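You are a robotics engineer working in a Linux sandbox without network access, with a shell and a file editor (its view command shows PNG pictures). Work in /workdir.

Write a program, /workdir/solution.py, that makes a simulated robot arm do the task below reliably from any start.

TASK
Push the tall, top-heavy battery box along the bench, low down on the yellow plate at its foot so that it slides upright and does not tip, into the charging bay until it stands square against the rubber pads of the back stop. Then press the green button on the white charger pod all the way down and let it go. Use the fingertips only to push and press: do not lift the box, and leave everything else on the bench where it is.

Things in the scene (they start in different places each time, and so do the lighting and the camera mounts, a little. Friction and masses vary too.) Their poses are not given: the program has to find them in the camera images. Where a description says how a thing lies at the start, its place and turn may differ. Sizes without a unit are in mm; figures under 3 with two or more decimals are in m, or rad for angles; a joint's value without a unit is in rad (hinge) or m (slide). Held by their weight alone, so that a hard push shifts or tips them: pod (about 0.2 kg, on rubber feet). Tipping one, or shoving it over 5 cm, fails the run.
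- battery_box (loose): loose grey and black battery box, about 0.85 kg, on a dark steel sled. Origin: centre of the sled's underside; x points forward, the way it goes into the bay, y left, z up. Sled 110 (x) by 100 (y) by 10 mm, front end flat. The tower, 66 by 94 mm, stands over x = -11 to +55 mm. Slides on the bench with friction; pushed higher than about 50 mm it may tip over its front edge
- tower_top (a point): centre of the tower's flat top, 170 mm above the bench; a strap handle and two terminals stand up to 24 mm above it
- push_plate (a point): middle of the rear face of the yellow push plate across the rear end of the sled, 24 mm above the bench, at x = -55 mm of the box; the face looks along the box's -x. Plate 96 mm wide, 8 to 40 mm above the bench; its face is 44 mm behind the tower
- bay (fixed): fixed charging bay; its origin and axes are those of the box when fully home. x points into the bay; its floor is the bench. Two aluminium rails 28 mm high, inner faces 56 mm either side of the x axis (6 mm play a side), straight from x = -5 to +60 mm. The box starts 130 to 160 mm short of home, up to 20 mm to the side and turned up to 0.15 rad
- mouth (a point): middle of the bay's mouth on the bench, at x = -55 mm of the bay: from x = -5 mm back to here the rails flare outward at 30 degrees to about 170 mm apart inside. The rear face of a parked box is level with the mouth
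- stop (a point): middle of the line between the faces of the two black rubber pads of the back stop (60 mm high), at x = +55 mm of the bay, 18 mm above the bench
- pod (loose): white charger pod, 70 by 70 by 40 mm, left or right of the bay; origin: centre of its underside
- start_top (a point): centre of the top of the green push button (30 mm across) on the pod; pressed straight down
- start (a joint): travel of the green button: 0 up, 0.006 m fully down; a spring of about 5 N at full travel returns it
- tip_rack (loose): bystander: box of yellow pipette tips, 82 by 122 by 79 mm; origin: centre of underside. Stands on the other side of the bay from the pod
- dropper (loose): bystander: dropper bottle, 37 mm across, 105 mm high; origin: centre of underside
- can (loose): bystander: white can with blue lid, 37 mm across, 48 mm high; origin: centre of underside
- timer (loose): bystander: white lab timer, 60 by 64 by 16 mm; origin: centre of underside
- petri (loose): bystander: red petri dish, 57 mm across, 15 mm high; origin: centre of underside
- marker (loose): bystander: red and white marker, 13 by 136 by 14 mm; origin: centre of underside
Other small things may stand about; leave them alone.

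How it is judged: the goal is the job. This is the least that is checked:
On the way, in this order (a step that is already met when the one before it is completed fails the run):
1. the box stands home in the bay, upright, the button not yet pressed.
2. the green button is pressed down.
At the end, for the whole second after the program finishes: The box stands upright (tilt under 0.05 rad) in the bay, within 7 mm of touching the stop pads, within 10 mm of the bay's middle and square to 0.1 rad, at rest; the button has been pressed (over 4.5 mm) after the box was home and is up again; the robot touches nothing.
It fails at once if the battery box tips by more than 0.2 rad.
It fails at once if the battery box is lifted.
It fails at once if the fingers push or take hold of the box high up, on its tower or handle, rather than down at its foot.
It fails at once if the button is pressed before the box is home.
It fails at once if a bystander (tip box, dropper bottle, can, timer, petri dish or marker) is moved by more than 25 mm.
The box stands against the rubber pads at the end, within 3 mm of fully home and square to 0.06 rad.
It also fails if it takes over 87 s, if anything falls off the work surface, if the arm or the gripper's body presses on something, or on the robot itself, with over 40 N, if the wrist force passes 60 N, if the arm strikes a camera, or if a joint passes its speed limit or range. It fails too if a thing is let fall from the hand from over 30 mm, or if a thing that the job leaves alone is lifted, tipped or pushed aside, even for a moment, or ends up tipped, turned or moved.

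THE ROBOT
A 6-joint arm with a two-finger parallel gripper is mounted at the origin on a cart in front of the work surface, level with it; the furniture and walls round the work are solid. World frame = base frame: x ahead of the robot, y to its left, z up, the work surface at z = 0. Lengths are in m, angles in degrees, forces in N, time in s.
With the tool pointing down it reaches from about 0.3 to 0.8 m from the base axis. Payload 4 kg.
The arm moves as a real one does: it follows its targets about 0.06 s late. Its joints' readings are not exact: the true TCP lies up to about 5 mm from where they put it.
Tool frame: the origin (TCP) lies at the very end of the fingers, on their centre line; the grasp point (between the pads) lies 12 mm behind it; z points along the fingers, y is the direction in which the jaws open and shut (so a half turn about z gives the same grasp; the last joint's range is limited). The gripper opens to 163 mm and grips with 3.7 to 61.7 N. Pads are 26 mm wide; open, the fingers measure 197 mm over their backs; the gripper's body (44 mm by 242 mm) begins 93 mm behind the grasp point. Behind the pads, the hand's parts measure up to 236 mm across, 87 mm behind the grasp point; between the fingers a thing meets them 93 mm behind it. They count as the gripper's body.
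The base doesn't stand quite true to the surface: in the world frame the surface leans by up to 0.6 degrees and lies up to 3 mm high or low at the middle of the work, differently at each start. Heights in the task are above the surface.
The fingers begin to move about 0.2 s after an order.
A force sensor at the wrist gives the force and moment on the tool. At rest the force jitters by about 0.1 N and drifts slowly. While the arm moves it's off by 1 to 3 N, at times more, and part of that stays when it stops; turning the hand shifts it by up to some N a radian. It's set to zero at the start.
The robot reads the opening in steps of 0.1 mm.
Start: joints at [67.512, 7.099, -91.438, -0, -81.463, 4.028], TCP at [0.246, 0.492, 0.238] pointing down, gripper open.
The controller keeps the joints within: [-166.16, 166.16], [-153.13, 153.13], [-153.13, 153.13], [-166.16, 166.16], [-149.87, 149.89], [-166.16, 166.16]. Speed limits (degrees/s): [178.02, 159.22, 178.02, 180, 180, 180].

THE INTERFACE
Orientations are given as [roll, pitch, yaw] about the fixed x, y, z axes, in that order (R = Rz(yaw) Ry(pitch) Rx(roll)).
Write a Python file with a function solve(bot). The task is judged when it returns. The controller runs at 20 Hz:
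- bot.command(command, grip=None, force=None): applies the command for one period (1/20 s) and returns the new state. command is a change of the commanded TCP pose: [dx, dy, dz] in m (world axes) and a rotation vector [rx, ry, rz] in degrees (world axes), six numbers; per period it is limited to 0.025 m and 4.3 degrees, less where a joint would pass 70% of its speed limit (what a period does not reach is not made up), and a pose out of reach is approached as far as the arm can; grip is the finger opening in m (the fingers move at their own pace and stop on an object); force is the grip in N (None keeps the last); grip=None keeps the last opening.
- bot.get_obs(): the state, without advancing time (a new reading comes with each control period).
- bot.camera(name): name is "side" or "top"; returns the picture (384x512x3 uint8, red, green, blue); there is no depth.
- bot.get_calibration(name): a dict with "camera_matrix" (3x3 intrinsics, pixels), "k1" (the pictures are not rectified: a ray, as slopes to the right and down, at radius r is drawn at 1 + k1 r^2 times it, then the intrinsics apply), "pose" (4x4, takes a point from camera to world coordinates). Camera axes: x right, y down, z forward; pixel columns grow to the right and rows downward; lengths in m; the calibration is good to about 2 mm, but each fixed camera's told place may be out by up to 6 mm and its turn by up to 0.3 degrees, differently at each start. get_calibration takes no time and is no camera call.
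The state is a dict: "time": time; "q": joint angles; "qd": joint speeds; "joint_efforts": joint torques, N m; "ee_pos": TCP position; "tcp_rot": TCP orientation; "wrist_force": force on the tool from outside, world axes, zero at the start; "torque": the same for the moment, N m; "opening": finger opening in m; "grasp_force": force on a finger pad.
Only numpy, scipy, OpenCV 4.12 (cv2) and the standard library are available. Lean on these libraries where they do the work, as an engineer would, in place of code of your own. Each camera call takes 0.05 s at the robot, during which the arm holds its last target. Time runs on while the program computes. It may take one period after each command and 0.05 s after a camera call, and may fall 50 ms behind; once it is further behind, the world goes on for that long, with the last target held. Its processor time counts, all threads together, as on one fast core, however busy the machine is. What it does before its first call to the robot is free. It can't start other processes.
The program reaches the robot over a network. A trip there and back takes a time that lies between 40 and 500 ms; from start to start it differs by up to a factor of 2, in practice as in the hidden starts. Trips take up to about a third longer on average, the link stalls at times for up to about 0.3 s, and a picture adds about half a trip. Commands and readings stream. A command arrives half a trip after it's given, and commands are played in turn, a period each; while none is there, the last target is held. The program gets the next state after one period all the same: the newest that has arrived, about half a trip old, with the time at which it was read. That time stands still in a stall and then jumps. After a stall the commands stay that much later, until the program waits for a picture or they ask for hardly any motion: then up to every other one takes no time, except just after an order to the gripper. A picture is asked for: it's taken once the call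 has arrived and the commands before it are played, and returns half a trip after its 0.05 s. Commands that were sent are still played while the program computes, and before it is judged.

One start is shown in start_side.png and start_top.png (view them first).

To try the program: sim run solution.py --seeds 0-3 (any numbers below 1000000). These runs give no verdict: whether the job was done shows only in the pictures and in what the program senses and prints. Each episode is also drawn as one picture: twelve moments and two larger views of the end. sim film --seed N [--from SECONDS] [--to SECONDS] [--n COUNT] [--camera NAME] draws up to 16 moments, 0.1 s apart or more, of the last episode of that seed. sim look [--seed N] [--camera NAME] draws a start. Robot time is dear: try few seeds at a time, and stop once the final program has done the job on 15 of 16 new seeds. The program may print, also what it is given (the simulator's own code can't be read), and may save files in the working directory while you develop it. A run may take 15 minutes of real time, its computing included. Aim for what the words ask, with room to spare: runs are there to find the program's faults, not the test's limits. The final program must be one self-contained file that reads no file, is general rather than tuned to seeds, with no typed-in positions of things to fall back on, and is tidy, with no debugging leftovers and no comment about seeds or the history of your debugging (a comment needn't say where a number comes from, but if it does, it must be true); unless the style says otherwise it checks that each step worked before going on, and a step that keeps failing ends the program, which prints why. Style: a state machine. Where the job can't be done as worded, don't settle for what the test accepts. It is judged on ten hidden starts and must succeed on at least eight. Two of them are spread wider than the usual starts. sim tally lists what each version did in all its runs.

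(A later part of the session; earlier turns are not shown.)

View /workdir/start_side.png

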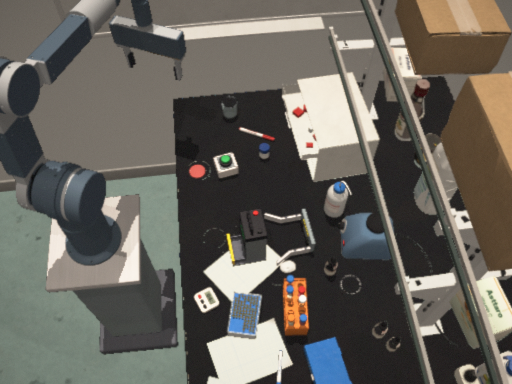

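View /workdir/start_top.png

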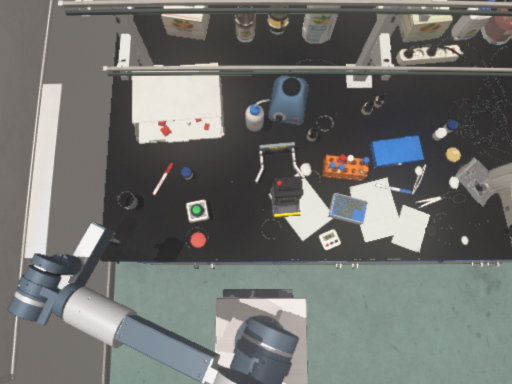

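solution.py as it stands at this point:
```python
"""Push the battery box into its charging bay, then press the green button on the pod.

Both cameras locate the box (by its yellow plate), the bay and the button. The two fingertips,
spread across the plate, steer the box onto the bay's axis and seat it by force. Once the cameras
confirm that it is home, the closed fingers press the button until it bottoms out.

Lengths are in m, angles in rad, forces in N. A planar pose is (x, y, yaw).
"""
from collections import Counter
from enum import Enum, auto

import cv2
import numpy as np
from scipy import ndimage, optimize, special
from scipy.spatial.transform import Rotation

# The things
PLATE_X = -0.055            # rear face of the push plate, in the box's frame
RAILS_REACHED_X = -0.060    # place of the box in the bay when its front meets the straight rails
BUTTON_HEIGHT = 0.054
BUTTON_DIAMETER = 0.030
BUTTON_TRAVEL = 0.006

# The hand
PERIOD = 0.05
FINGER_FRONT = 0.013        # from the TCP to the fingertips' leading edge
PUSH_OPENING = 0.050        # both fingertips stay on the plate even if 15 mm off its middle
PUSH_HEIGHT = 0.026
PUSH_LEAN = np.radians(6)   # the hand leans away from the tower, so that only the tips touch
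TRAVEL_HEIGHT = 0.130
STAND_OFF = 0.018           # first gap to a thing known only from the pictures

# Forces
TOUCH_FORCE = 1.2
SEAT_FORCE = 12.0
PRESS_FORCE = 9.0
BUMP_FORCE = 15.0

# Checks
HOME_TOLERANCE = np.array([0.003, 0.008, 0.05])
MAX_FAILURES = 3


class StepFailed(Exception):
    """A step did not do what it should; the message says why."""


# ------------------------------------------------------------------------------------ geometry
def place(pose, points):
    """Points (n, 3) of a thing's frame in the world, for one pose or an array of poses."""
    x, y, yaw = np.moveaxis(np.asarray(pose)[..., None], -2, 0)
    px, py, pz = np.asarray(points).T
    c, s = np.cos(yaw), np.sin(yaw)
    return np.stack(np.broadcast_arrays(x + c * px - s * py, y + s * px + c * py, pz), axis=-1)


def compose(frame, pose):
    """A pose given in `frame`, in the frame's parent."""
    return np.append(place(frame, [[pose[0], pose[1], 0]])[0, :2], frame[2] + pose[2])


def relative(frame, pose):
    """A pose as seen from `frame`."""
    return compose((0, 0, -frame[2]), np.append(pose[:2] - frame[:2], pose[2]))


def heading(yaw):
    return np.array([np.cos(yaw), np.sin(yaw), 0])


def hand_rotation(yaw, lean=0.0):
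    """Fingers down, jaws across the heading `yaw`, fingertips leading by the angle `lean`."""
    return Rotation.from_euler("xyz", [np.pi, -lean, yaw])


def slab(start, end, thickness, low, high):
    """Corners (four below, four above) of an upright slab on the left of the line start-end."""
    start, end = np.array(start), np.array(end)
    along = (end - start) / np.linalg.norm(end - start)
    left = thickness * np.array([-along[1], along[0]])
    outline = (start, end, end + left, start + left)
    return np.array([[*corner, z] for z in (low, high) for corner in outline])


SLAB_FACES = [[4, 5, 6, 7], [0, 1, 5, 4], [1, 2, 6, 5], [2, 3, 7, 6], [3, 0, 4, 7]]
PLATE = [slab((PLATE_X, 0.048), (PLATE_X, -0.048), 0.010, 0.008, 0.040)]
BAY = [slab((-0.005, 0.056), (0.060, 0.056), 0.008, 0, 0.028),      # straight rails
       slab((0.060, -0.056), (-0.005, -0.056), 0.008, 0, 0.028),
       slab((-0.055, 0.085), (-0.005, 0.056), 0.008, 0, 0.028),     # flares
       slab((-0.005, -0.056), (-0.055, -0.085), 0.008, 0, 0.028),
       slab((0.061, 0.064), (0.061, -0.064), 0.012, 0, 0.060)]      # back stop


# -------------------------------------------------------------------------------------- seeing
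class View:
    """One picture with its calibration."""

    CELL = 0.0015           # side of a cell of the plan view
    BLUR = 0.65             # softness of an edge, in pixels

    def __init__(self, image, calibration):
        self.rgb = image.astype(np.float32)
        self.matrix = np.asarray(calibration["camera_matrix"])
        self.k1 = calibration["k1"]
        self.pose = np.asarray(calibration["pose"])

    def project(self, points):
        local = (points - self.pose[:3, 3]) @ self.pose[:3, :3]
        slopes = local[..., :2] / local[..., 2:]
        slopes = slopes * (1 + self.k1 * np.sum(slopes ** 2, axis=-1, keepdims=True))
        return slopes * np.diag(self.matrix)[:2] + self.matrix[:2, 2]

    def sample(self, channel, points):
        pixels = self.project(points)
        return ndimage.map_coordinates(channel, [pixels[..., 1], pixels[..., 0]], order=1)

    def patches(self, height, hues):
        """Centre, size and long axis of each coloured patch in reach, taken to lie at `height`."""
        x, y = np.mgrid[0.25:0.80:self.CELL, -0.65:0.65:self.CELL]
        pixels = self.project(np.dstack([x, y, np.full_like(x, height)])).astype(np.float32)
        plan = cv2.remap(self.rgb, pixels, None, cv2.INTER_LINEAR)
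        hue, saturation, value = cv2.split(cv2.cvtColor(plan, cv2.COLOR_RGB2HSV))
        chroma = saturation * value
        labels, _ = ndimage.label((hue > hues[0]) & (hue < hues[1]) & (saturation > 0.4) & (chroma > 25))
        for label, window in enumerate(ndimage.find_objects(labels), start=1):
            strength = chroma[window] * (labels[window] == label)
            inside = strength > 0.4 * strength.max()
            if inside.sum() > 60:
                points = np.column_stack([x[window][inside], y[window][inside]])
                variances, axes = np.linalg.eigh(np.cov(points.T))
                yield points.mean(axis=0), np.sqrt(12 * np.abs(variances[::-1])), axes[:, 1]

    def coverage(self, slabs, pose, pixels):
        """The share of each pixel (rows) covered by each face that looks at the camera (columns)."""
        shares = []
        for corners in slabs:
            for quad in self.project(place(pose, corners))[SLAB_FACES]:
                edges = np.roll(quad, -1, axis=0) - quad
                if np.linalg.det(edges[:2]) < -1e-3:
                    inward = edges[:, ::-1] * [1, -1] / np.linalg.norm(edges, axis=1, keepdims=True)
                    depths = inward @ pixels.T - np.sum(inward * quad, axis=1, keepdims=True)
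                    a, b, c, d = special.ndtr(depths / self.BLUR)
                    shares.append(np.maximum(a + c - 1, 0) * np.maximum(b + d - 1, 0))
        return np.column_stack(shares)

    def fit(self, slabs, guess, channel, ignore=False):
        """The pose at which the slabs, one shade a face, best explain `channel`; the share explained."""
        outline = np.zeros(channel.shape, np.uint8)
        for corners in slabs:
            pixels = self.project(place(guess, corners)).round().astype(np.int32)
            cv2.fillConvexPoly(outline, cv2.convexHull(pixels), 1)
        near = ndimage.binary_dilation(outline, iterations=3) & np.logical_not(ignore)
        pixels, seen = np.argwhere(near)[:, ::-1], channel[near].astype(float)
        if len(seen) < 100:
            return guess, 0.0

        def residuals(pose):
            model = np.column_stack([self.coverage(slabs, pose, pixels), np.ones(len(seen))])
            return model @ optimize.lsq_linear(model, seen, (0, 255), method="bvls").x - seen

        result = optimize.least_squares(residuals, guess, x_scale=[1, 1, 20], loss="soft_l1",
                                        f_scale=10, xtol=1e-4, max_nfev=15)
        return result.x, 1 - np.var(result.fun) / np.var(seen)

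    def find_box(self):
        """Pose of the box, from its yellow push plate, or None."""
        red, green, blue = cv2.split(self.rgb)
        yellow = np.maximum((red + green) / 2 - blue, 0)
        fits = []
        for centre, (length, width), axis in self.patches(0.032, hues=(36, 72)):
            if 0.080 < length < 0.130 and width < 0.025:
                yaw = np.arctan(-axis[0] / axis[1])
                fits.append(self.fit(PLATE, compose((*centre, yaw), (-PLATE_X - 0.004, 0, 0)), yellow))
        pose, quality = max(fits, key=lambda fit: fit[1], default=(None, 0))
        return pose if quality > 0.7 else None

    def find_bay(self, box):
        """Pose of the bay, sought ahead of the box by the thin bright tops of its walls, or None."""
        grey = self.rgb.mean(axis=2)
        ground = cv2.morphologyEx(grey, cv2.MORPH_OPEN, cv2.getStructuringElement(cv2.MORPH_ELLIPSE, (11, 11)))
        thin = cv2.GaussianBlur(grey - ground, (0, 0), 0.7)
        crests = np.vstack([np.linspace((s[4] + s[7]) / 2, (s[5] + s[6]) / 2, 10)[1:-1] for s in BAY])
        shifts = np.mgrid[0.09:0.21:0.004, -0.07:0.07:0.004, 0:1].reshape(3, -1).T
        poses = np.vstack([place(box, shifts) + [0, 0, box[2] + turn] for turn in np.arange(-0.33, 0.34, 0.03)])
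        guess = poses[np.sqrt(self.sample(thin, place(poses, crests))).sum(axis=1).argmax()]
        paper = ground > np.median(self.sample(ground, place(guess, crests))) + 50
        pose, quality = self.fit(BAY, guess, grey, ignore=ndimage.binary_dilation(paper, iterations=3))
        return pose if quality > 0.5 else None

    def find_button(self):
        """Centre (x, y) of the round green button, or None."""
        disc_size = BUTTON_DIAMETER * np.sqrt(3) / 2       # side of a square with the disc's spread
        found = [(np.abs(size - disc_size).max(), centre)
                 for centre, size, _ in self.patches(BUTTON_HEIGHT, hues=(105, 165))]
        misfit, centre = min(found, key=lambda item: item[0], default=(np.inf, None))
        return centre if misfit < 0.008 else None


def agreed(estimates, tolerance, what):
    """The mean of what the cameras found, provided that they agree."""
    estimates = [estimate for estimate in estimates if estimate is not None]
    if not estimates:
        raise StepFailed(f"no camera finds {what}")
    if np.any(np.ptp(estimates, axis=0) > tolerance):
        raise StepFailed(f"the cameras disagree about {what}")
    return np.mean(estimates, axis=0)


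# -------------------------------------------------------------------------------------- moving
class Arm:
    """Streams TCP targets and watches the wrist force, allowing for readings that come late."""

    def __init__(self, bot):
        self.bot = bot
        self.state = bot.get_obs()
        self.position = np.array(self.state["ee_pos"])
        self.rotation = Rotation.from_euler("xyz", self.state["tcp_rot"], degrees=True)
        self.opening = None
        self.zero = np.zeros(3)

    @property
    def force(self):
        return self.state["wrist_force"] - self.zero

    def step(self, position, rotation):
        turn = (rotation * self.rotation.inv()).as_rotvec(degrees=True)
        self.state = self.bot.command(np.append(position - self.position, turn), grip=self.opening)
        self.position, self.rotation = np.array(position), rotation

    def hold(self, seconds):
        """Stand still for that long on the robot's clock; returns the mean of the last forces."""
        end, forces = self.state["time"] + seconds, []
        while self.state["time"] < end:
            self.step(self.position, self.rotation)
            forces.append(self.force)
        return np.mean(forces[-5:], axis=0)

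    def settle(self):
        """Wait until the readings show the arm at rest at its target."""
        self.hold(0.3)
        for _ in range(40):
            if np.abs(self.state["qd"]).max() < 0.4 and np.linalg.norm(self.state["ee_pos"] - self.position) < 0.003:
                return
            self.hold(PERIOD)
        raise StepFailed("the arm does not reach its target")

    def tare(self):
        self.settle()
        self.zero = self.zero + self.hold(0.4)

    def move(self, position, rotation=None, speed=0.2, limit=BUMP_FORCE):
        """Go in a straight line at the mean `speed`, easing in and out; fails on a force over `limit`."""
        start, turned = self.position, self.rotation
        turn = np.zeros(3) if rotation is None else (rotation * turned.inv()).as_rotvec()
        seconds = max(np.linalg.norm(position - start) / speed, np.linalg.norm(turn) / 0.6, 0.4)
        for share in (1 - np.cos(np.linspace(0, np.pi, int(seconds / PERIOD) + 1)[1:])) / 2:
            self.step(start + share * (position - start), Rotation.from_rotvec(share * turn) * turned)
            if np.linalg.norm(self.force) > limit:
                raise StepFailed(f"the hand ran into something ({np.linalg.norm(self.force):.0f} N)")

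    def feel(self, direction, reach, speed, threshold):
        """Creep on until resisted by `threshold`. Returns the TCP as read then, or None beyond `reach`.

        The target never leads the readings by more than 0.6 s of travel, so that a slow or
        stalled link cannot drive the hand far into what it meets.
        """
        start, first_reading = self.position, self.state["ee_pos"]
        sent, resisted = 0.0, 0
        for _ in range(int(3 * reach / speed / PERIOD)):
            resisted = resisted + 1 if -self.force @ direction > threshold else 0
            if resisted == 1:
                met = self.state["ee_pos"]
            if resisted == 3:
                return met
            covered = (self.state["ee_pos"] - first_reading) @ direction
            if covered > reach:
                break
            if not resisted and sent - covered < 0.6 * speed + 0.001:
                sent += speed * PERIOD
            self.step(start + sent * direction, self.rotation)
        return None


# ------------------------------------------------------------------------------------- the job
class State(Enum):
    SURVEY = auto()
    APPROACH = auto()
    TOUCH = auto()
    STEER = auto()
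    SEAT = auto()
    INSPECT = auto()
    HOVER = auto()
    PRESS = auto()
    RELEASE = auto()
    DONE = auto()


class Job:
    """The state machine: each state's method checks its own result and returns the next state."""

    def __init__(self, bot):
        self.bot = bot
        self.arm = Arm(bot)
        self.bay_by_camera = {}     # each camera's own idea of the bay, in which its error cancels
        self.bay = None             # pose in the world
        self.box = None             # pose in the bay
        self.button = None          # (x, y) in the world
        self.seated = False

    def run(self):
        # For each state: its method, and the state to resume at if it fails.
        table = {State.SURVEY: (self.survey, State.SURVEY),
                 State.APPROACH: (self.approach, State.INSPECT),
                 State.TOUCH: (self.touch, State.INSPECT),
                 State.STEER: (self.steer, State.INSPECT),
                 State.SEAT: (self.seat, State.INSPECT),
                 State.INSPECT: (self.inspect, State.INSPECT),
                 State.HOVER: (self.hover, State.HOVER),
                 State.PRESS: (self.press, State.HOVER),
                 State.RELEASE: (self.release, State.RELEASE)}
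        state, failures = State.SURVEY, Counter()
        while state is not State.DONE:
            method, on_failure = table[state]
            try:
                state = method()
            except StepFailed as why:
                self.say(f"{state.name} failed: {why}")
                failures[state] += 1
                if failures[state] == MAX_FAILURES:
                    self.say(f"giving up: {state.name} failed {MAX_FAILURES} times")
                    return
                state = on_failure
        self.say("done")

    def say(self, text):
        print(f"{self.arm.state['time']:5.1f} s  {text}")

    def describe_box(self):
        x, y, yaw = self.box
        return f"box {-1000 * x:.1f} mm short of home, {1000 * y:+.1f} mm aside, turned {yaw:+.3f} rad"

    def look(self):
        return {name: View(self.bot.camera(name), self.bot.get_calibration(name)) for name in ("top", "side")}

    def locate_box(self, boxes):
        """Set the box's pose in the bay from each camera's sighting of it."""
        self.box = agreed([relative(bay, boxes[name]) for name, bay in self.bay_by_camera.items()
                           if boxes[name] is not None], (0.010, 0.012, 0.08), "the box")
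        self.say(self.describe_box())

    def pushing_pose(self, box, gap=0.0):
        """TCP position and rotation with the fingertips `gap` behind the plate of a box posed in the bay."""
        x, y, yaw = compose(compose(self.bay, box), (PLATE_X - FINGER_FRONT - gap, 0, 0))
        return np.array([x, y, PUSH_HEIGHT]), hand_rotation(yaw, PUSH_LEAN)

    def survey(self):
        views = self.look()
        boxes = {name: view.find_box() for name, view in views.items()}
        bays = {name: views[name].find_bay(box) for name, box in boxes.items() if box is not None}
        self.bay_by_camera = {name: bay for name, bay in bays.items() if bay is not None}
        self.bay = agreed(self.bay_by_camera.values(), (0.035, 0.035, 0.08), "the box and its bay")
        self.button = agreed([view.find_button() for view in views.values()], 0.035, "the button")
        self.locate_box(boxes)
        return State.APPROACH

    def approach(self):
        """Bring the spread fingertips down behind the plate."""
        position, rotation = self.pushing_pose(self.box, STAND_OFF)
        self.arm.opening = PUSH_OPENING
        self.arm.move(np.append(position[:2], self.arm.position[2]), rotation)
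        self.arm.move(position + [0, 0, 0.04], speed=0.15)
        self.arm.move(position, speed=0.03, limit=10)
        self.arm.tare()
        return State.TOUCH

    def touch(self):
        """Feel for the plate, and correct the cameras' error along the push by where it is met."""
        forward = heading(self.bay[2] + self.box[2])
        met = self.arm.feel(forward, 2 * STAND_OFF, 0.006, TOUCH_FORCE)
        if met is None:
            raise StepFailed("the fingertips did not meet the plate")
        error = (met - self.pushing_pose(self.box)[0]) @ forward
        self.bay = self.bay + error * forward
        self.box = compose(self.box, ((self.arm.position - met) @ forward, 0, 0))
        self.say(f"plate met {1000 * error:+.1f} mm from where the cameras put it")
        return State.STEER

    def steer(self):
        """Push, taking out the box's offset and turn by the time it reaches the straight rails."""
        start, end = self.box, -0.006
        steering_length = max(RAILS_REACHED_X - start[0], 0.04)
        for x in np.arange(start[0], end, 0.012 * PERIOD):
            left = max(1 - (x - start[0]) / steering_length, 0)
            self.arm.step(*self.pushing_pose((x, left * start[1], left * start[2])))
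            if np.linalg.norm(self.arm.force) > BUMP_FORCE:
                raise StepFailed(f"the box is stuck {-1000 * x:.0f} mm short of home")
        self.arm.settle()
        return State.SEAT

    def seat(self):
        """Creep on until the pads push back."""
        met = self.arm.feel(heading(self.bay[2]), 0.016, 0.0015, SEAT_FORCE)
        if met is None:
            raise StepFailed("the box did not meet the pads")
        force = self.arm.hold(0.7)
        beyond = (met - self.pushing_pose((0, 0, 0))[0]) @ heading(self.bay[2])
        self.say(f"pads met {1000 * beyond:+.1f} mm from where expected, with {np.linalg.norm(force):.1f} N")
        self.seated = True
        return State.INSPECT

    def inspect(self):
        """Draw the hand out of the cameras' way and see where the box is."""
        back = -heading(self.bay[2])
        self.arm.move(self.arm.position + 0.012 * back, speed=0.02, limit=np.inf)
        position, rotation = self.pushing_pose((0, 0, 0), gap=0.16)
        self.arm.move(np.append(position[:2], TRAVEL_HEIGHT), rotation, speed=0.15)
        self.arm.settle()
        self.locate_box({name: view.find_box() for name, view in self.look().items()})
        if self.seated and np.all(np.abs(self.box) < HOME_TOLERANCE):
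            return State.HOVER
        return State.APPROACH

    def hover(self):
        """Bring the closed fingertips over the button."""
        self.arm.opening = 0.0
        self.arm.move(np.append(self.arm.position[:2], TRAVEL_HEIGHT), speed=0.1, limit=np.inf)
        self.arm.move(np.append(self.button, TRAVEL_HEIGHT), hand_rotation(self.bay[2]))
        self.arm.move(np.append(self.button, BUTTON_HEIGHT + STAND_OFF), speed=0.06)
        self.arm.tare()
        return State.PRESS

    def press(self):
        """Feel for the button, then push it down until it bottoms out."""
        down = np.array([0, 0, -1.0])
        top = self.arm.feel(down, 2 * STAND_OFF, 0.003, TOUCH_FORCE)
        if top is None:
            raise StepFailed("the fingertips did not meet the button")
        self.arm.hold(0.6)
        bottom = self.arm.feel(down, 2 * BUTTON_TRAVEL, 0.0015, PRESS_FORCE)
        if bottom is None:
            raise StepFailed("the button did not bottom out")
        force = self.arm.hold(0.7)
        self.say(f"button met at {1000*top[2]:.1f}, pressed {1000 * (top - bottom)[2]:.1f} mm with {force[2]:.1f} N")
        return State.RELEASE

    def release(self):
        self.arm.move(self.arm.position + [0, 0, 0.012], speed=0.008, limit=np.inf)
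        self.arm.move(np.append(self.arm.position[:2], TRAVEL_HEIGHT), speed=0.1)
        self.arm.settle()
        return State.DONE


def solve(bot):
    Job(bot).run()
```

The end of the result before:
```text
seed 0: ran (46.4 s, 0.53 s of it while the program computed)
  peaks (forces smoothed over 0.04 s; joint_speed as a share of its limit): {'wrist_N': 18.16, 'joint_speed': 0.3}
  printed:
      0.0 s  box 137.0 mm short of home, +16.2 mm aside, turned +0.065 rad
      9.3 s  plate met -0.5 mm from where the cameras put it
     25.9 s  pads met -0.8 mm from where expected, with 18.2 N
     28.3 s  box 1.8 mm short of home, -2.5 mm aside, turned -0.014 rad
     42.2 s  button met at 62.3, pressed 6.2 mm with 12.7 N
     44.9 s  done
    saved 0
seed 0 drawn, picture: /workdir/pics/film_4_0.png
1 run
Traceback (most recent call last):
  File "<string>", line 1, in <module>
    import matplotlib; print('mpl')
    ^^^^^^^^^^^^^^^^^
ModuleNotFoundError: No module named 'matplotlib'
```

```bash
cd /workdir; cat > plot.py <<'E'
import pickle,sys,numpy as np,cv2
from scipy.spatial.transform import Rotation as R
def load(k):
    L=pickle.load(open('runs/r%02d.pkl'%k,'rb'))
    L['t']=np.array([o['time'] for c,o in L['log']]);L['p']=np.array([o['ee_pos'] for c,o in L['log']])
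    L['f']=np.array([o['wrist_force'] for c,o in L['log']]);L['m']=np.array([o['torque'] for c,o in L['log']]);L['q']=np.array([o['q'] for c,o in L['log']])
    L['c']=L['o0']['ee_pos']+np.cumsum([c[:3] for c,o in L['log']],0);return L
def panel(x,Y,title,w=800,h=300):
    im=np.full((h,w,3),255,np.uint8);Y=np.array(Y).reshape(len(x),-1);lo,hi=Y.min(),Y.max()+1e-9;a,b=x.min(),x.max()+1e-9
    P=lambda x,y:np.int32(np.c_[40+(x-a)/(b-a)*(w-50),h-20-(y-lo)/(hi-lo)*(h-40)])
    def ticks(a,b):
        s=10**np.floor(np.log10((b-a)/5));s*=min([m for m in(1,2,5,10) if (b-a)/(s*m)<13]);return np.arange(np.ceil(a/s)*s,b,s)
    for v in ticks(lo,hi): p=P(np.array([a,b]),np.array([v,v]));cv2.polylines(im,[p],0,(220,)*3);cv2.putText(im,'%g'%round(v,3),(0,int(p[0,1])),0,.4,0)
    for v in ticks(a,b): p=P(np.array([v,v]),np.array([lo,hi]));cv2.polylines(im,[p],0,(220,)*3);cv2.putText(im,'%g'%round(v,3),(int(p[0,0])-8,h-4),0,.4,0)
    for y,c in zip(Y.T,[(0,0,255),(0,160,0),(255,0,0),(0,0,0)]): cv2.polylines(im,[P(x,y)],0,c,1,cv2.LINE_AA)
    cv2.putText(im,title,(50,14),0,.5,0);return im
if __name__=='__main__':
    rows=[]
    for k in map(int,sys.argv[1:]):
        L=load(k);t,p,f=L['t'],L['p']*1e3,L['f'];n=L['pics'][2][2] if len(L['pics'])>2 else len(t);i=np.arange(len(t))
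        A=(i<n)&(p[:,2]<30);B=(i>=n)&(p[:,2]<72)
        rows.append(np.hstack([panel(t,np.c_[f,L['m'][:,2]*20],'run %d force xyz, 20 Mz'%k,900),panel(p[A,0],f[A],'push: F vs x',500),panel(p[B,2],f[B],'press: F vs z',400) if B.any() else np.zeros((300,400,3),np.uint8)]))
        print(k,'q range',L['q'].min(0).round(),L['q'].max(0).round())
    cv2.imwrite('pics/plot.png',np.vstack(rows))
E
python3 plot.py 0
python3 -c "
from plot import *
np.set_printoptions(precision=2,suppress=True)
L=load(0)
for t,p,c,f in zip(L['t'],L['p'],L['c'],L['f']):
  if 24.2<t<26.6 or 40.5<t<42.4: print('%.2f'%t,p*1e3,(c-p)*1e3,f)
"
```

View /workdir/pics/plot.png

View /workdir/pics/film_4_0.png

```text
0 q range [ -23.  -22. -133.   -4.  -81.  -11.] [ 68.  13. -92.   0. -49.  38.]
24.30 [534.25  78.87  26.79] [ 0.56 -0.58 -0.79] [-3.13 -1.81  4.33]
24.34 [534.25  78.87  26.79] [ 0.63 -0.59 -0.79] [-3.27 -1.95  4.3 ]
24.40 [534.25  78.87  26.79] [ 0.71 -0.6  -0.79] [-3.24 -1.77  4.2 ]
24.45 [534.25  78.87  26.78] [ 0.78 -0.62 -0.78] [-3.32 -1.81  4.42]
24.50 [534.26  78.87  26.78] [ 0.84 -0.63 -0.78] [-3.98 -1.94  4.72]
24.55 [534.32  78.83  26.79] [ 0.86 -0.61 -0.79] [-4.64 -1.25  5.29]
24.59 [534.34  78.82  26.77] [ 0.91 -0.61 -0.77] [-5.46 -1.13  7.16]
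24.64 [534.36  78.81  26.77] [ 0.97 -0.62 -0.77] [-6.47 -0.72  7.51]
24.70 [534.37  78.81  26.77] [ 1.03 -0.63 -0.77] [-6.92 -0.9   7.6 ]
24.75 [534.38  78.79  26.77] [ 1.09 -0.63 -0.77] [-7.38 -0.68  8.16]
24.80 [534.4   78.78  26.77] [ 1.14 -0.63 -0.77] [-7.52 -0.13  8.49]
24.85 [534.41  78.76  26.76] [ 1.21 -0.63 -0.76] [-7.93 -0.43  8.58]
24.90 [534.43  78.76  26.77] [ 1.27 -0.64 -0.77] [-8.24 -0.27  9.02]
24.94 [534.43  78.74  26.76] [ 1.33 -0.63 -0.76] [-8.52 -0.09  9.16]
25.00 [534.44  78.75  26.76] [ 1.4  -0.66 -0.76] [-9.1  -0.71  9.9 ]
25.05 [534.45  78.75  26.76] [ 1.39 -0.66 -0.76] [-9.22 -0.48 10.31]
25.10 [534.45  78.75  26.76] [ 1.46 -0.67 -0.76] [-9.95 -0.44 10.71]
25.15 [534.45  78.74  26.75] [ 1.46 -0.66 -0.75] [-10.23  -0.25  11.02]
25.20 [534.46  78.74  26.75] [ 1.45 -0.66 -0.75] [-10.59  -0.06  11.62]
25.25 [534.47  78.74  26.76] [ 1.45 -0.66 -0.76] [-10.8   -0.24  11.79]
25.30 [534.48  78.73  26.75] [ 1.43 -0.65 -0.75] [-10.91  -0.26  11.85]
25.35 [534.49  78.72  26.75] [ 1.42 -0.64 -0.75] [-11.41  -0.07  12.04]
25.40 [534.49  78.72  26.75] [ 1.43 -0.64 -0.75] [-11.18  -0.15  12.07]
25.44 [534.49  78.72  26.75] [ 1.43 -0.64 -0.75] [-11.24   0.06  12.03]
25.50 [534.49  78.72  26.76] [ 1.42 -0.65 -0.76] [-11.24   0.22  12.01]
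25.55 [534.49  78.73  26.75] [ 1.43 -0.65 -0.75] [-11.26  -0.22  12.07]
25.60 [534.49  78.72  26.75] [ 1.43 -0.65 -0.75] [-11.26  -0.12  12.1 ]
25.65 [534.48  78.72  26.75] [ 1.43 -0.65 -0.75] [-11.11  -0.02  12.1 ]
25.70 [534.49  78.72  26.76] [ 1.42 -0.64 -0.76] [-11.23  -0.04  12.23]
25.75 [534.49  78.72  26.75] [ 1.42 -0.64 -0.75] [-11.19  -0.11  12.14]
25.80 [534.49  78.72  26.75] [ 1.43 -0.64 -0.75] [-11.4   -0.04  12.02]
25.85 [534.49  78.72  26.75] [ 1.43 -0.65 -0.75] [-11.23  -0.02  12.06]
25.90 [534.49  78.72  26.75] [ 1.43 -0.64 -0.75] [-11.22   0.19  12.19]
25.95 [534.49  78.72  26.76] [ 1.18 -0.59 -0.76] [-11.18   0.15  12.11]
26.00 [534.49  78.72  26.75] [ 0.49 -0.46 -0.75] [-11.07   0.08  12.01]
26.05 [534.49  78.72  26.75] [-0.61 -0.24 -0.75] [-11.15   0.07  12.15]
26.10 [534.49  78.72  26.76] [-2.02  0.04 -0.76] [-11.28  -0.04  12.25]
26.15 [534.49  78.72  26.76] [-3.63  0.36 -0.76] [-11.26  -0.11  12.07]
26.20 [534.48  78.72  26.75] [-5.29  0.7  -0.75] [-11.39  -0.07  12.05]
26.24 [534.49  78.72  26.77] [-6.91  1.01 -0.77] [-11.15  -0.03  11.19]
26.30 [534.28  78.65  26.87] [-8.11  1.36 -0.87] [-1.3  -0.7   2.27]
26.34 [534.02  78.59  26.9 ] [-8.94  1.64 -0.9 ] [ 1.67 -2.09  0.17]
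26.40 [532.9   78.43  26.88] [-8.52  1.94 -0.88] [ 3.19 -3.5   0.42]
26.45 [530.82  78.47  26.76] [-6.67  1.94 -0.76] [ 2.67 -3.2   0.12]
26.49 [528.87  78.76  26.69] [-5.35  1.78 -0.24] [ 2.5  -2.4   0.92]
26.55 [526.53  79.4   26.72] [-4.87  1.52  1.05] [ 2.34 -2.51 -0.2 ]
40.53 [ 421.22 -216.2    57.12] [-0.21 -0.49 -1.17] [2.44 0.67 4.46]
40.58 [ 421.23 -216.2    57.05] [-0.22 -0.49 -1.18] [2.28 0.72 4.3 ]
40.63 [ 421.23 -216.2    56.97] [-0.21 -0.49 -1.17] [2.12 0.87 4.64]
40.68 [ 421.23 -216.2    56.9 ] [-0.22 -0.5  -1.18] [2.44 0.45 4.68]
40.73 [ 421.23 -216.2    56.83] [-0.22 -0.49 -1.18] [2.18 0.7  4.78]
40.78 [ 421.23 -216.2    56.75] [-0.21 -0.49 -1.17] [2.29 0.84 4.55]
40.83 [ 421.23 -216.2    56.68] [-0.22 -0.49 -1.18] [2.09 1.05 4.53]
40.88 [ 421.23 -216.2    56.6 ] [-0.22 -0.5  -1.17] [2.07 1.09 4.88]
40.92 [ 421.23 -216.2    56.54] [-0.22 -0.49 -1.19] [1.89 1.01 4.59]
40.98 [ 421.23 -216.2    56.45] [-0.21 -0.5  -1.17] [2.01 0.89 4.53]
41.03 [ 421.23 -216.2    56.38] [-0.22 -0.49 -1.18] [1.85 1.07 4.93]
41.08 [ 421.23 -216.2    56.31] [-0.21 -0.49 -1.19] [1.95 0.97 4.93]
41.13 [ 421.23 -216.2    56.23] [-0.22 -0.5  -1.18] [1.99 1.15 5.03]
41.18 [ 421.24 -216.2    56.17] [-0.22 -0.5  -1.2 ] [2.01 1.34 6.27]
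41.23 [ 421.24 -216.2    56.15] [-0.22 -0.49 -1.25] [1.9  1.42 7.16]
41.28 [ 421.24 -216.2    56.13] [-0.23 -0.49 -1.31] [1.88 1.69 7.68]
41.33 [ 421.25 -216.2    56.12] [-0.23 -0.49 -1.37] [1.77 2.01 8.52]
41.38 [ 421.25 -216.2    56.1 ] [-0.24 -0.49 -1.42] [1.57 2.09 9.08]
41.43 [ 421.26 -216.2    56.07] [-0.24 -0.49 -1.4 ] [1.48 2.42 9.72]
41.48 [ 421.27 -216.21   56.06] [-0.25 -0.49 -1.38] [ 1.38  2.98 10.68]
41.53 [ 421.27 -216.21   56.04] [-0.26 -0.49 -1.36] [ 1.08  2.69 11.56]
41.58 [ 421.27 -216.21   56.02] [-0.26 -0.48 -1.34] [ 0.81  2.9  11.98]
41.63 [ 421.27 -216.21   56.  ] [-0.26 -0.49 -1.33] [ 0.9   3.35 12.51]
41.68 [ 421.28 -216.21   56.02] [-0.27 -0.48 -1.34] [ 0.71  3.37 12.74]
41.73 [ 421.27 -216.2    56.  ] [-0.26 -0.49 -1.33] [ 0.73  3.22 12.68]
41.78 [ 421.27 -216.21   56.01] [-0.26 -0.49 -1.33] [ 0.96  3.19 12.68]
41.83 [ 421.28 -216.21   56.01] [-0.27 -0.49 -1.34] [ 0.98  3.12 12.74]
41.88 [ 421.28 -216.21   56.01] [-0.26 -0.49 -1.33] [ 0.71  3.24 12.6 ]
41.93 [ 421.27 -216.21   56.01] [-0.26 -0.48 -1.33] [ 0.8   3.19 12.77]
41.98 [ 421.27 -216.21   56.01] [-0.26 -0.49 -1.33] [ 1.08  3.1  12.54]
42.03 [ 421.28 -216.21   56.  ] [-0.26 -0.49 -1.33] [ 0.89  3.13 12.72]
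42.08 [ 421.28 -216.21   56.01] [-0.26 -0.48 -1.33] [ 1.06  3.08 12.6 ]
42.13 [ 421.27 -216.21   56.  ] [-0.26 -0.48 -1.33] [ 1.07  3.04 12.6 ]
42.17 [ 421.27 -216.21   56.  ] [-0.25 -0.49 -1.33] [ 1.07  3.12 12.72]
42.23 [ 421.27 -216.2    56.01] [-0.26 -0.49 -1.33] [ 0.91  3.11 12.94]
42.28 [ 421.28 -216.21   56.01] [-0.27 -0.48 -1.3 ] [ 0.97  3.24 12.69]
42.33 [ 421.28 -216.21   56.01] [-0.26 -0.48 -1.21] [ 1.06  3.12 12.79]
42.38 [ 421.27 -216.21   56.01] [-0.26 -0.48 -1.04] [ 0.77  3.1  12.65]
```

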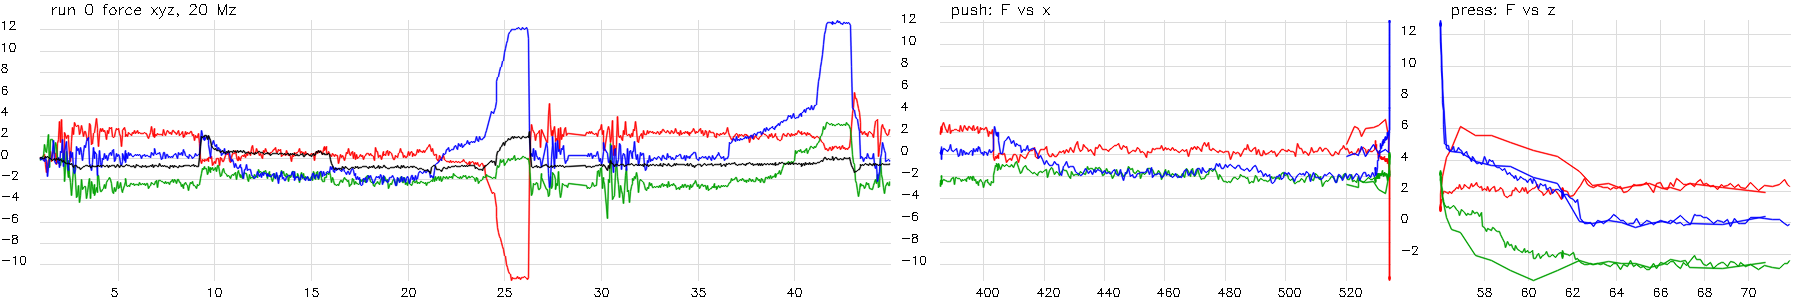

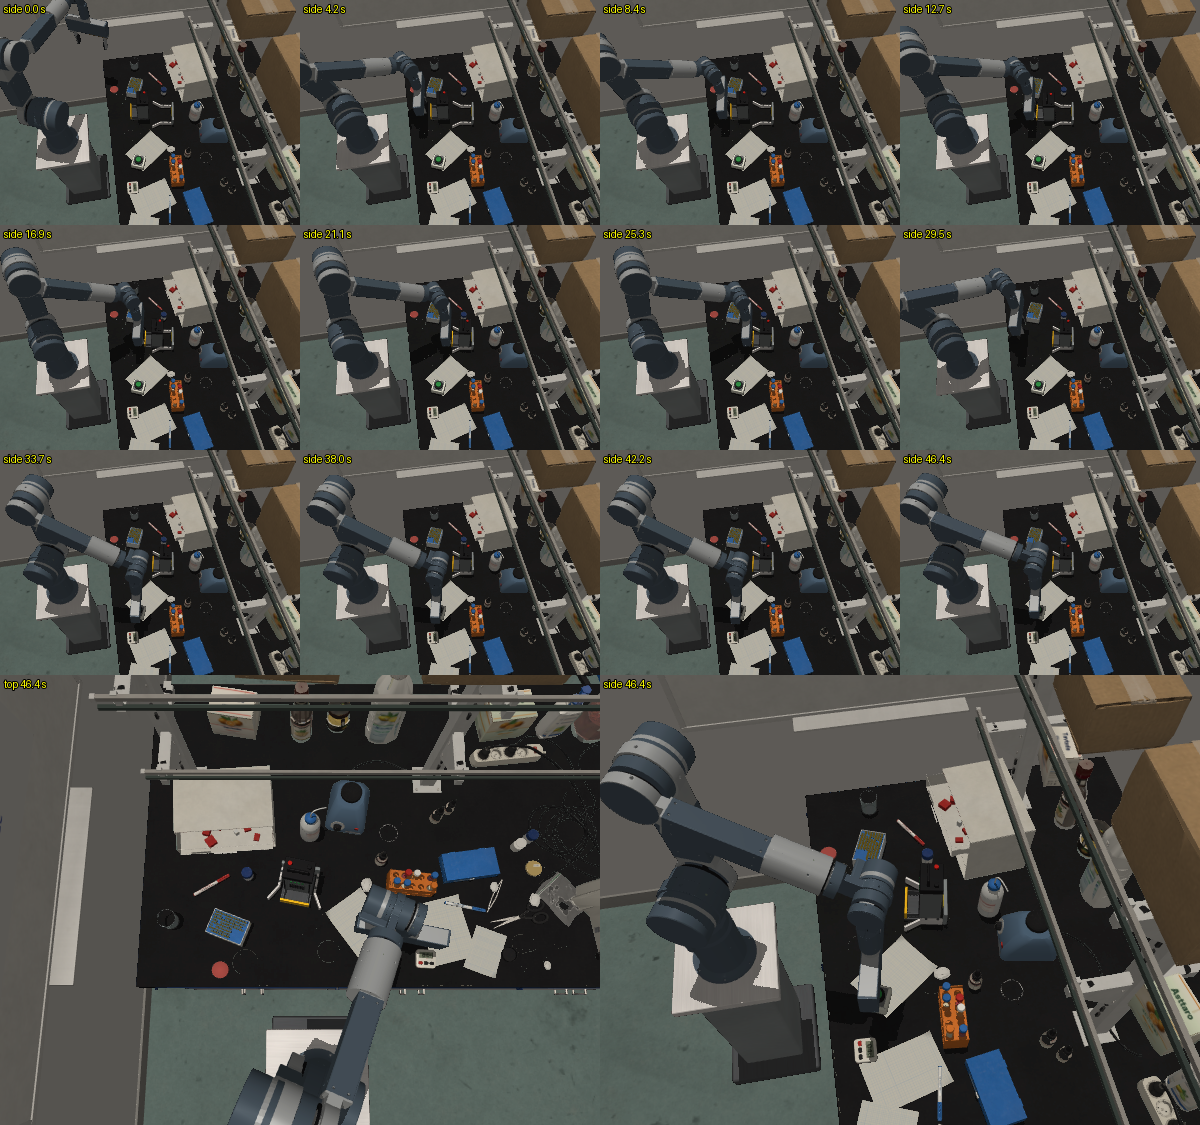

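```bash
cd /workdir; python3 - <<'E'
s=open('solution.py').read()
def rep(a,b):
    global s
    assert s.count(a)==1,a
    s=s.replace(a,b)
rep("BUTTON_HEIGHT = 0.054","BUTTON_HEIGHT = 0.060")
rep("""TOUCH_FORCE = 1.2
SEAT_FORCE = 12.0
PRESS_FORCE = 9.0
BUMP_FORCE = 15.0
""","""TOUCH_FORCE = 0.8
SEAT_FORCE = 7.0            # over and above the box's friction
PRESS_FORCE = 8.0
BUMP_FORCE = 15.0
DOWN_FORCE = 0.5            # kept on the plate while pushing, so that the fingers never drag it up
HEIGHT_GAIN = 0.0001        # m/s of the hand's height per N off DOWN_FORCE
""")
rep("""    INSPECT = auto()
""","""    INSPECT = auto()
    CONFIRM = auto()
""")
rep("""                 State.HOVER: (self""","""                 State.CONFIRM: (self.confirm, State.APPROACH),
                 State.HOVER: (self""")
rep("""        self.seated = False

""","""        self.friction = 0.0         # force that the sliding box takes
        self.seated = False         # whether the last push ended against something firm
        self.button_top = None      # TCP height at which the button was met

""")
a=s.index("    def approach(self)");b=s.index("def solve(bot)")
s=s[:a]+'''    def approach(self):
        """Bring the spread fingertips down behind the plate."""
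        position, rotation = self.pushing_pose(self.box, STAND_OFF)
        self.seated = False
        self.arm.opening = PUSH_OPENING
        self.arm.move(np.append(position[:2], self.arm.position[2]), rotation)
        self.arm.move(position + [0, 0, 0.04], speed=0.15)
        self.arm.move(position, speed=0.03, limit=10)
        self.arm.tare()
        return State.TOUCH

    def touch(self):
        """Feel for the plate, and correct the cameras' error along the push by where it is met."""
        forward = heading(self.bay[2] + self.box[2])
        speed = 0.005 if self.box[0] < RAILS_REACHED_X else 0.002
        met = self.arm.feel(forward, 2 * STAND_OFF, speed, TOUCH_FORCE)
        if met is None:
            raise StepFailed("the fingertips did not meet the plate")
        error = (met - self.pushing_pose(self.box)[0]) @ forward
        self.bay = self.bay + error * forward
        self.button = self.button + error * forward[:2]
        self.box = compose(self.box, ((self.arm.position - met) @ forward, 0, 0))
        self.say(f"plate met {1000 * error:+.1f} mm from where the cameras put it")
        return State.STEER

    def steer(self):
        """Push nearly home, taking out the box's offset and turn before it reaches the straight rails."""
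        start = self.box
        steering_length = max(RAILS_REACHED_X - start[0], 0.04)
        height, drags = PUSH_HEIGHT, [self.friction]
        for x in np.arange(start[0], -CREEP_LENGTH, PUSH_SPEED * PERIOD):
            left = max(1 - (x - start[0]) / steering_length, 0)
            position, rotation = self.pushing_pose((x, left * start[1], left * start[2]))
            height += HEIGHT_GAIN * (self.arm.force[2] - DOWN_FORCE) * PERIOD
            self.arm.step(np.append(position[:2], height), rotation)
            drags.append(-self.arm.force @ heading(self.bay[2]))
            if np.linalg.norm(self.arm.force) > BUMP_FORCE:
                raise StepFailed(f"the box is stuck {-1000 * x:.0f} mm short of home")
        self.friction = np.median(drags)
        self.arm.settle()
        return State.SEAT

    def seat(self):
        """Creep on until the pads push back."""
        forward = heading(self.bay[2])
        met = self.arm.feel(forward, 2.5 * CREEP_LENGTH, CREEP_SPEED, self.friction + SEAT_FORCE)
        if met is None:
            raise StepFailed("the box did not meet the pads")
        force = -self.arm.hold(0.7) @ forward
        if force < self.friction + SEAT_FORCE / 2:
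            raise StepFailed("what the box met gave way")
        beyond = (met - self.pushing_pose((0, 0, 0))[0]) @ forward
        self.say(f"box slid with {self.friction:.1f} N and stopped against {force:.1f} N, "
                 f"{1000 * beyond:+.1f} mm from where the pads were expected")
        self.seated = True
        return State.INSPECT

    def inspect(self):
        """Draw the hand out of the cameras' way and see where the box is."""
        self.arm.move(self.arm.position - 0.012 * heading(self.bay[2]), speed=0.02, limit=np.inf)
        self.arm.settle()
        position, rotation = self.pushing_pose((0, 0, 0), gap=0.16)
        self.arm.move(np.append(position[:2], TRAVEL_HEIGHT), rotation, speed=0.15)
        self.arm.settle()
        self.locate_box({name: view.find_box() for name, view in self.look().items()})
        return State.CONFIRM

    def confirm(self):
        """The button may be pressed only if both touch and sight say that the box is home."""
        if not self.seated or np.any(np.abs(self.box) > HOME_TOLERANCE):
            raise StepFailed("the box is not home")
        return State.HOVER

    def hover(self):
        """Bring the closed fingertips over the button."""
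        self.arm.opening = 0.0
        self.arm.move(np.append(self.arm.position[:2], TRAVEL_HEIGHT), speed=0.1, limit=np.inf)
        self.arm.move(np.append(self.button, TRAVEL_HEIGHT), hand_rotation(self.bay[2]))
        self.arm.move(np.append(self.button, BUTTON_HEIGHT + STAND_OFF), speed=0.06)
        self.arm.tare()
        return State.PRESS

    def press(self):
        """Feel for the button, then push it down until it bottoms out."""
        down = np.array([0, 0, -1.0])
        top = self.arm.feel(down, 2 * STAND_OFF, 0.004, TOUCH_FORCE)
        if top is None:
            raise StepFailed("the fingertips did not meet the button")
        self.arm.settle()
        bottom = self.arm.feel(down, 2 * BUTTON_TRAVEL, CREEP_SPEED, PRESS_FORCE)
        if bottom is None:
            raise StepFailed("the button did not bottom out")
        force = self.arm.hold(0.6)[2]
        stroke = top[2] - self.arm.state["ee_pos"][2]
        if stroke < BUTTON_TRAVEL - 0.001:
            raise StepFailed(f"the button gave only {1000 * stroke:.1f} mm")
        self.say(f"button pressed {1000 * stroke:.1f} mm with {force:.1f} N")
        self.button_top = top[2]
        return State.RELEASE

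    def release(self):
        """Let the button up, feeling that it follows the fingertips, and lift the hand clear."""
        self.arm.move(np.append(self.arm.position[:2], self.button_top - BUTTON_TRAVEL / 2), speed=0.004, limit=np.inf)
        self.arm.settle()
        follows = self.arm.hold(0.3)[2] > TOUCH_FORCE
        self.arm.move(np.append(self.arm.position[:2], self.button_top + 0.004), speed=0.01)
        self.arm.move(np.append(self.arm.position[:2], TRAVEL_HEIGHT), speed=0.1)
        self.arm.settle()
        if not follows:
            raise StepFailed("the button did not spring back")
        return State.DONE


'''+s[b:]
rep("State.RELEASE: (self.release, State.RELEASE)","State.RELEASE: (self.release, State.HOVER)")
rep("""STAND_OFF = 0.018           # first gap to a thing known only from the pictures
""","""STAND_OFF = 0.018           # first gap to a thing known only from the pictures
PUSH_SPEED = 0.010
CREEP_SPEED = 0.0015        # towards a hard stop
CREEP_LENGTH = 0.008        # the last stretch of the push
""")
open('solution.py','w').write(s)
E
cat solution.py wrap.txt > dev.py; sim run dev.py --seeds 1-3 ; sim run dev.py --seeds 20; python3 plot.py 1 2 3 4; sim tally
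```

View /workdir/pics/plot.png

```text
seed 1: ran (54.54 s, 0.48 s of it while the program computed)
  peaks (forces smoothed over 0.04 s; joint_speed as a share of its limit): {'wrist_N': 13.66, 'joint_speed': 0.28}
  printed:
      0.0 s  box 150.7 mm short of home, -2.4 mm aside, turned -0.028 rad
     10.8 s  plate met +0.9 mm from where the cameras put it
     32.7 s  box slid with 1.6 N and stopped against 11.1 N, +0.2 mm from where the pads were expected
     35.4 s  box 1.1 mm short of home, -2.2 mm aside, turned -0.010 rad
     49.1 s  button pressed 6.2 mm with 12.6 N
     53.0 s  done
    saved 3
seed 2: ran (53.03 s, 0.47 s of it while the program computed)
  peaks (forces smoothed over 0.04 s; joint_speed as a share of its limit): {'wrist_N': 14.56, 'joint_speed': 0.26}
  printed:
      0.0 s  box 143.2 mm short of home, +8.5 mm aside, turned -0.134 rad
      9.8 s  plate met -4.9 mm from where the cameras put it
     30.0 s  box slid with 2.4 N and stopped against 11.9 N, -1.5 mm from where the pads were expected
     32.8 s  box 1.5 mm short of home, -1.2 mm aside, turned -0.008 rad
     47.8 s  button pressed 6.3 mm with 13.3 N
     51.4 s  done
    saved 1
seed 3: ran (54.78 s, 0.68 s of it while the program computed)
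  peaks (forces smoothed over 0.04 s; joint_speed as a share of its limit): {'wrist_N': 16.3, 'joint_speed': 0.27}
  printed:
      0.0 s  box 157.8 mm short of home, -2.8 mm aside, turned -0.101 rad
     10.0 s  plate met -2.4 mm from where the cameras put it
     32.9 s  box slid with 2.6 N and stopped against 11.5 N, +0.5 mm from where the pads were expected
     35.5 s  box 1.3 mm short of home, -1.3 mm aside, turned -0.008 rad
     50.0 s  button pressed 6.2 mm with 11.7 N
     53.3 s  done
    saved 2
seed 1 drawn, picture: /workdir/pics/film_7_1.png
seed 2 drawn, picture: /workdir/pics/film_7_2.png
seed 3 drawn, picture: /workdir/pics/film_7_3.png
3 run
seed 20: ran (52.84 s, 0.74 s of it while the program computed)
  peaks (forces smoothed over 0.04 s; joint_speed as a share of its limit): {'wrist_N': 14.96, 'joint_speed': 0.31}
  printed:
      0.0 s  box 149.3 mm short of home, -15.5 mm aside, turned +0.152 rad
     11.9 s  plate met +1.6 mm from where the cameras put it
     31.4 s  box slid with 1.9 N and stopped against 11.1 N, -2.9 mm from where the pads were expected
     34.4 s  box 1.7 mm short of home, +0.8 mm aside, turned +0.003 rad
     47.6 s  button pressed 6.1 mm with 11.4 N
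     51.3 s  done
    saved 4
seed 20 drawn, picture: /workdir/pics/film_8_20.png
1 run
1 q range [ -25.  -18. -128.   -4.  -81.  -16.] [ 68.  19. -91.   0. -49.  36.]
2 q range [ -21.  -24. -134.   -2.  -81.  -23.] [ 68.  17. -91.   0. -49.  19.]
3 q range [   9.  -27. -136.   -1.  -81.   -1.] [ 68.  15. -92.   0. -49.  28.]
4 q range [ -42.  -34. -132.   -1.  -84.  -43.] [ 68.  23. -91.   4. -49.   6.]
version 1, probe.py: 2 runs, on seeds 0-1; peak wrist force 0 N, highest fall 0 mm, largest shift of a thing to be left alone 0 mm
version 2, probe2.py: 1 runs, on seeds 0; peak wrist force 1 N, highest fall 0 mm, largest shift of a thing to be left alone 0 mm
version 3, dev.py: 1 runs, on seeds 0; peak wrist force 18 N, highest fall 0 mm, largest shift of a thing to be left alone 0 mm
version 4, dev.py: 4 runs, on seeds 1-3,20; peak wrist force 16 N, highest fall 0 mm, largest shift of a thing to be left alone 0 mm
The program as it stands hasn't run.
```

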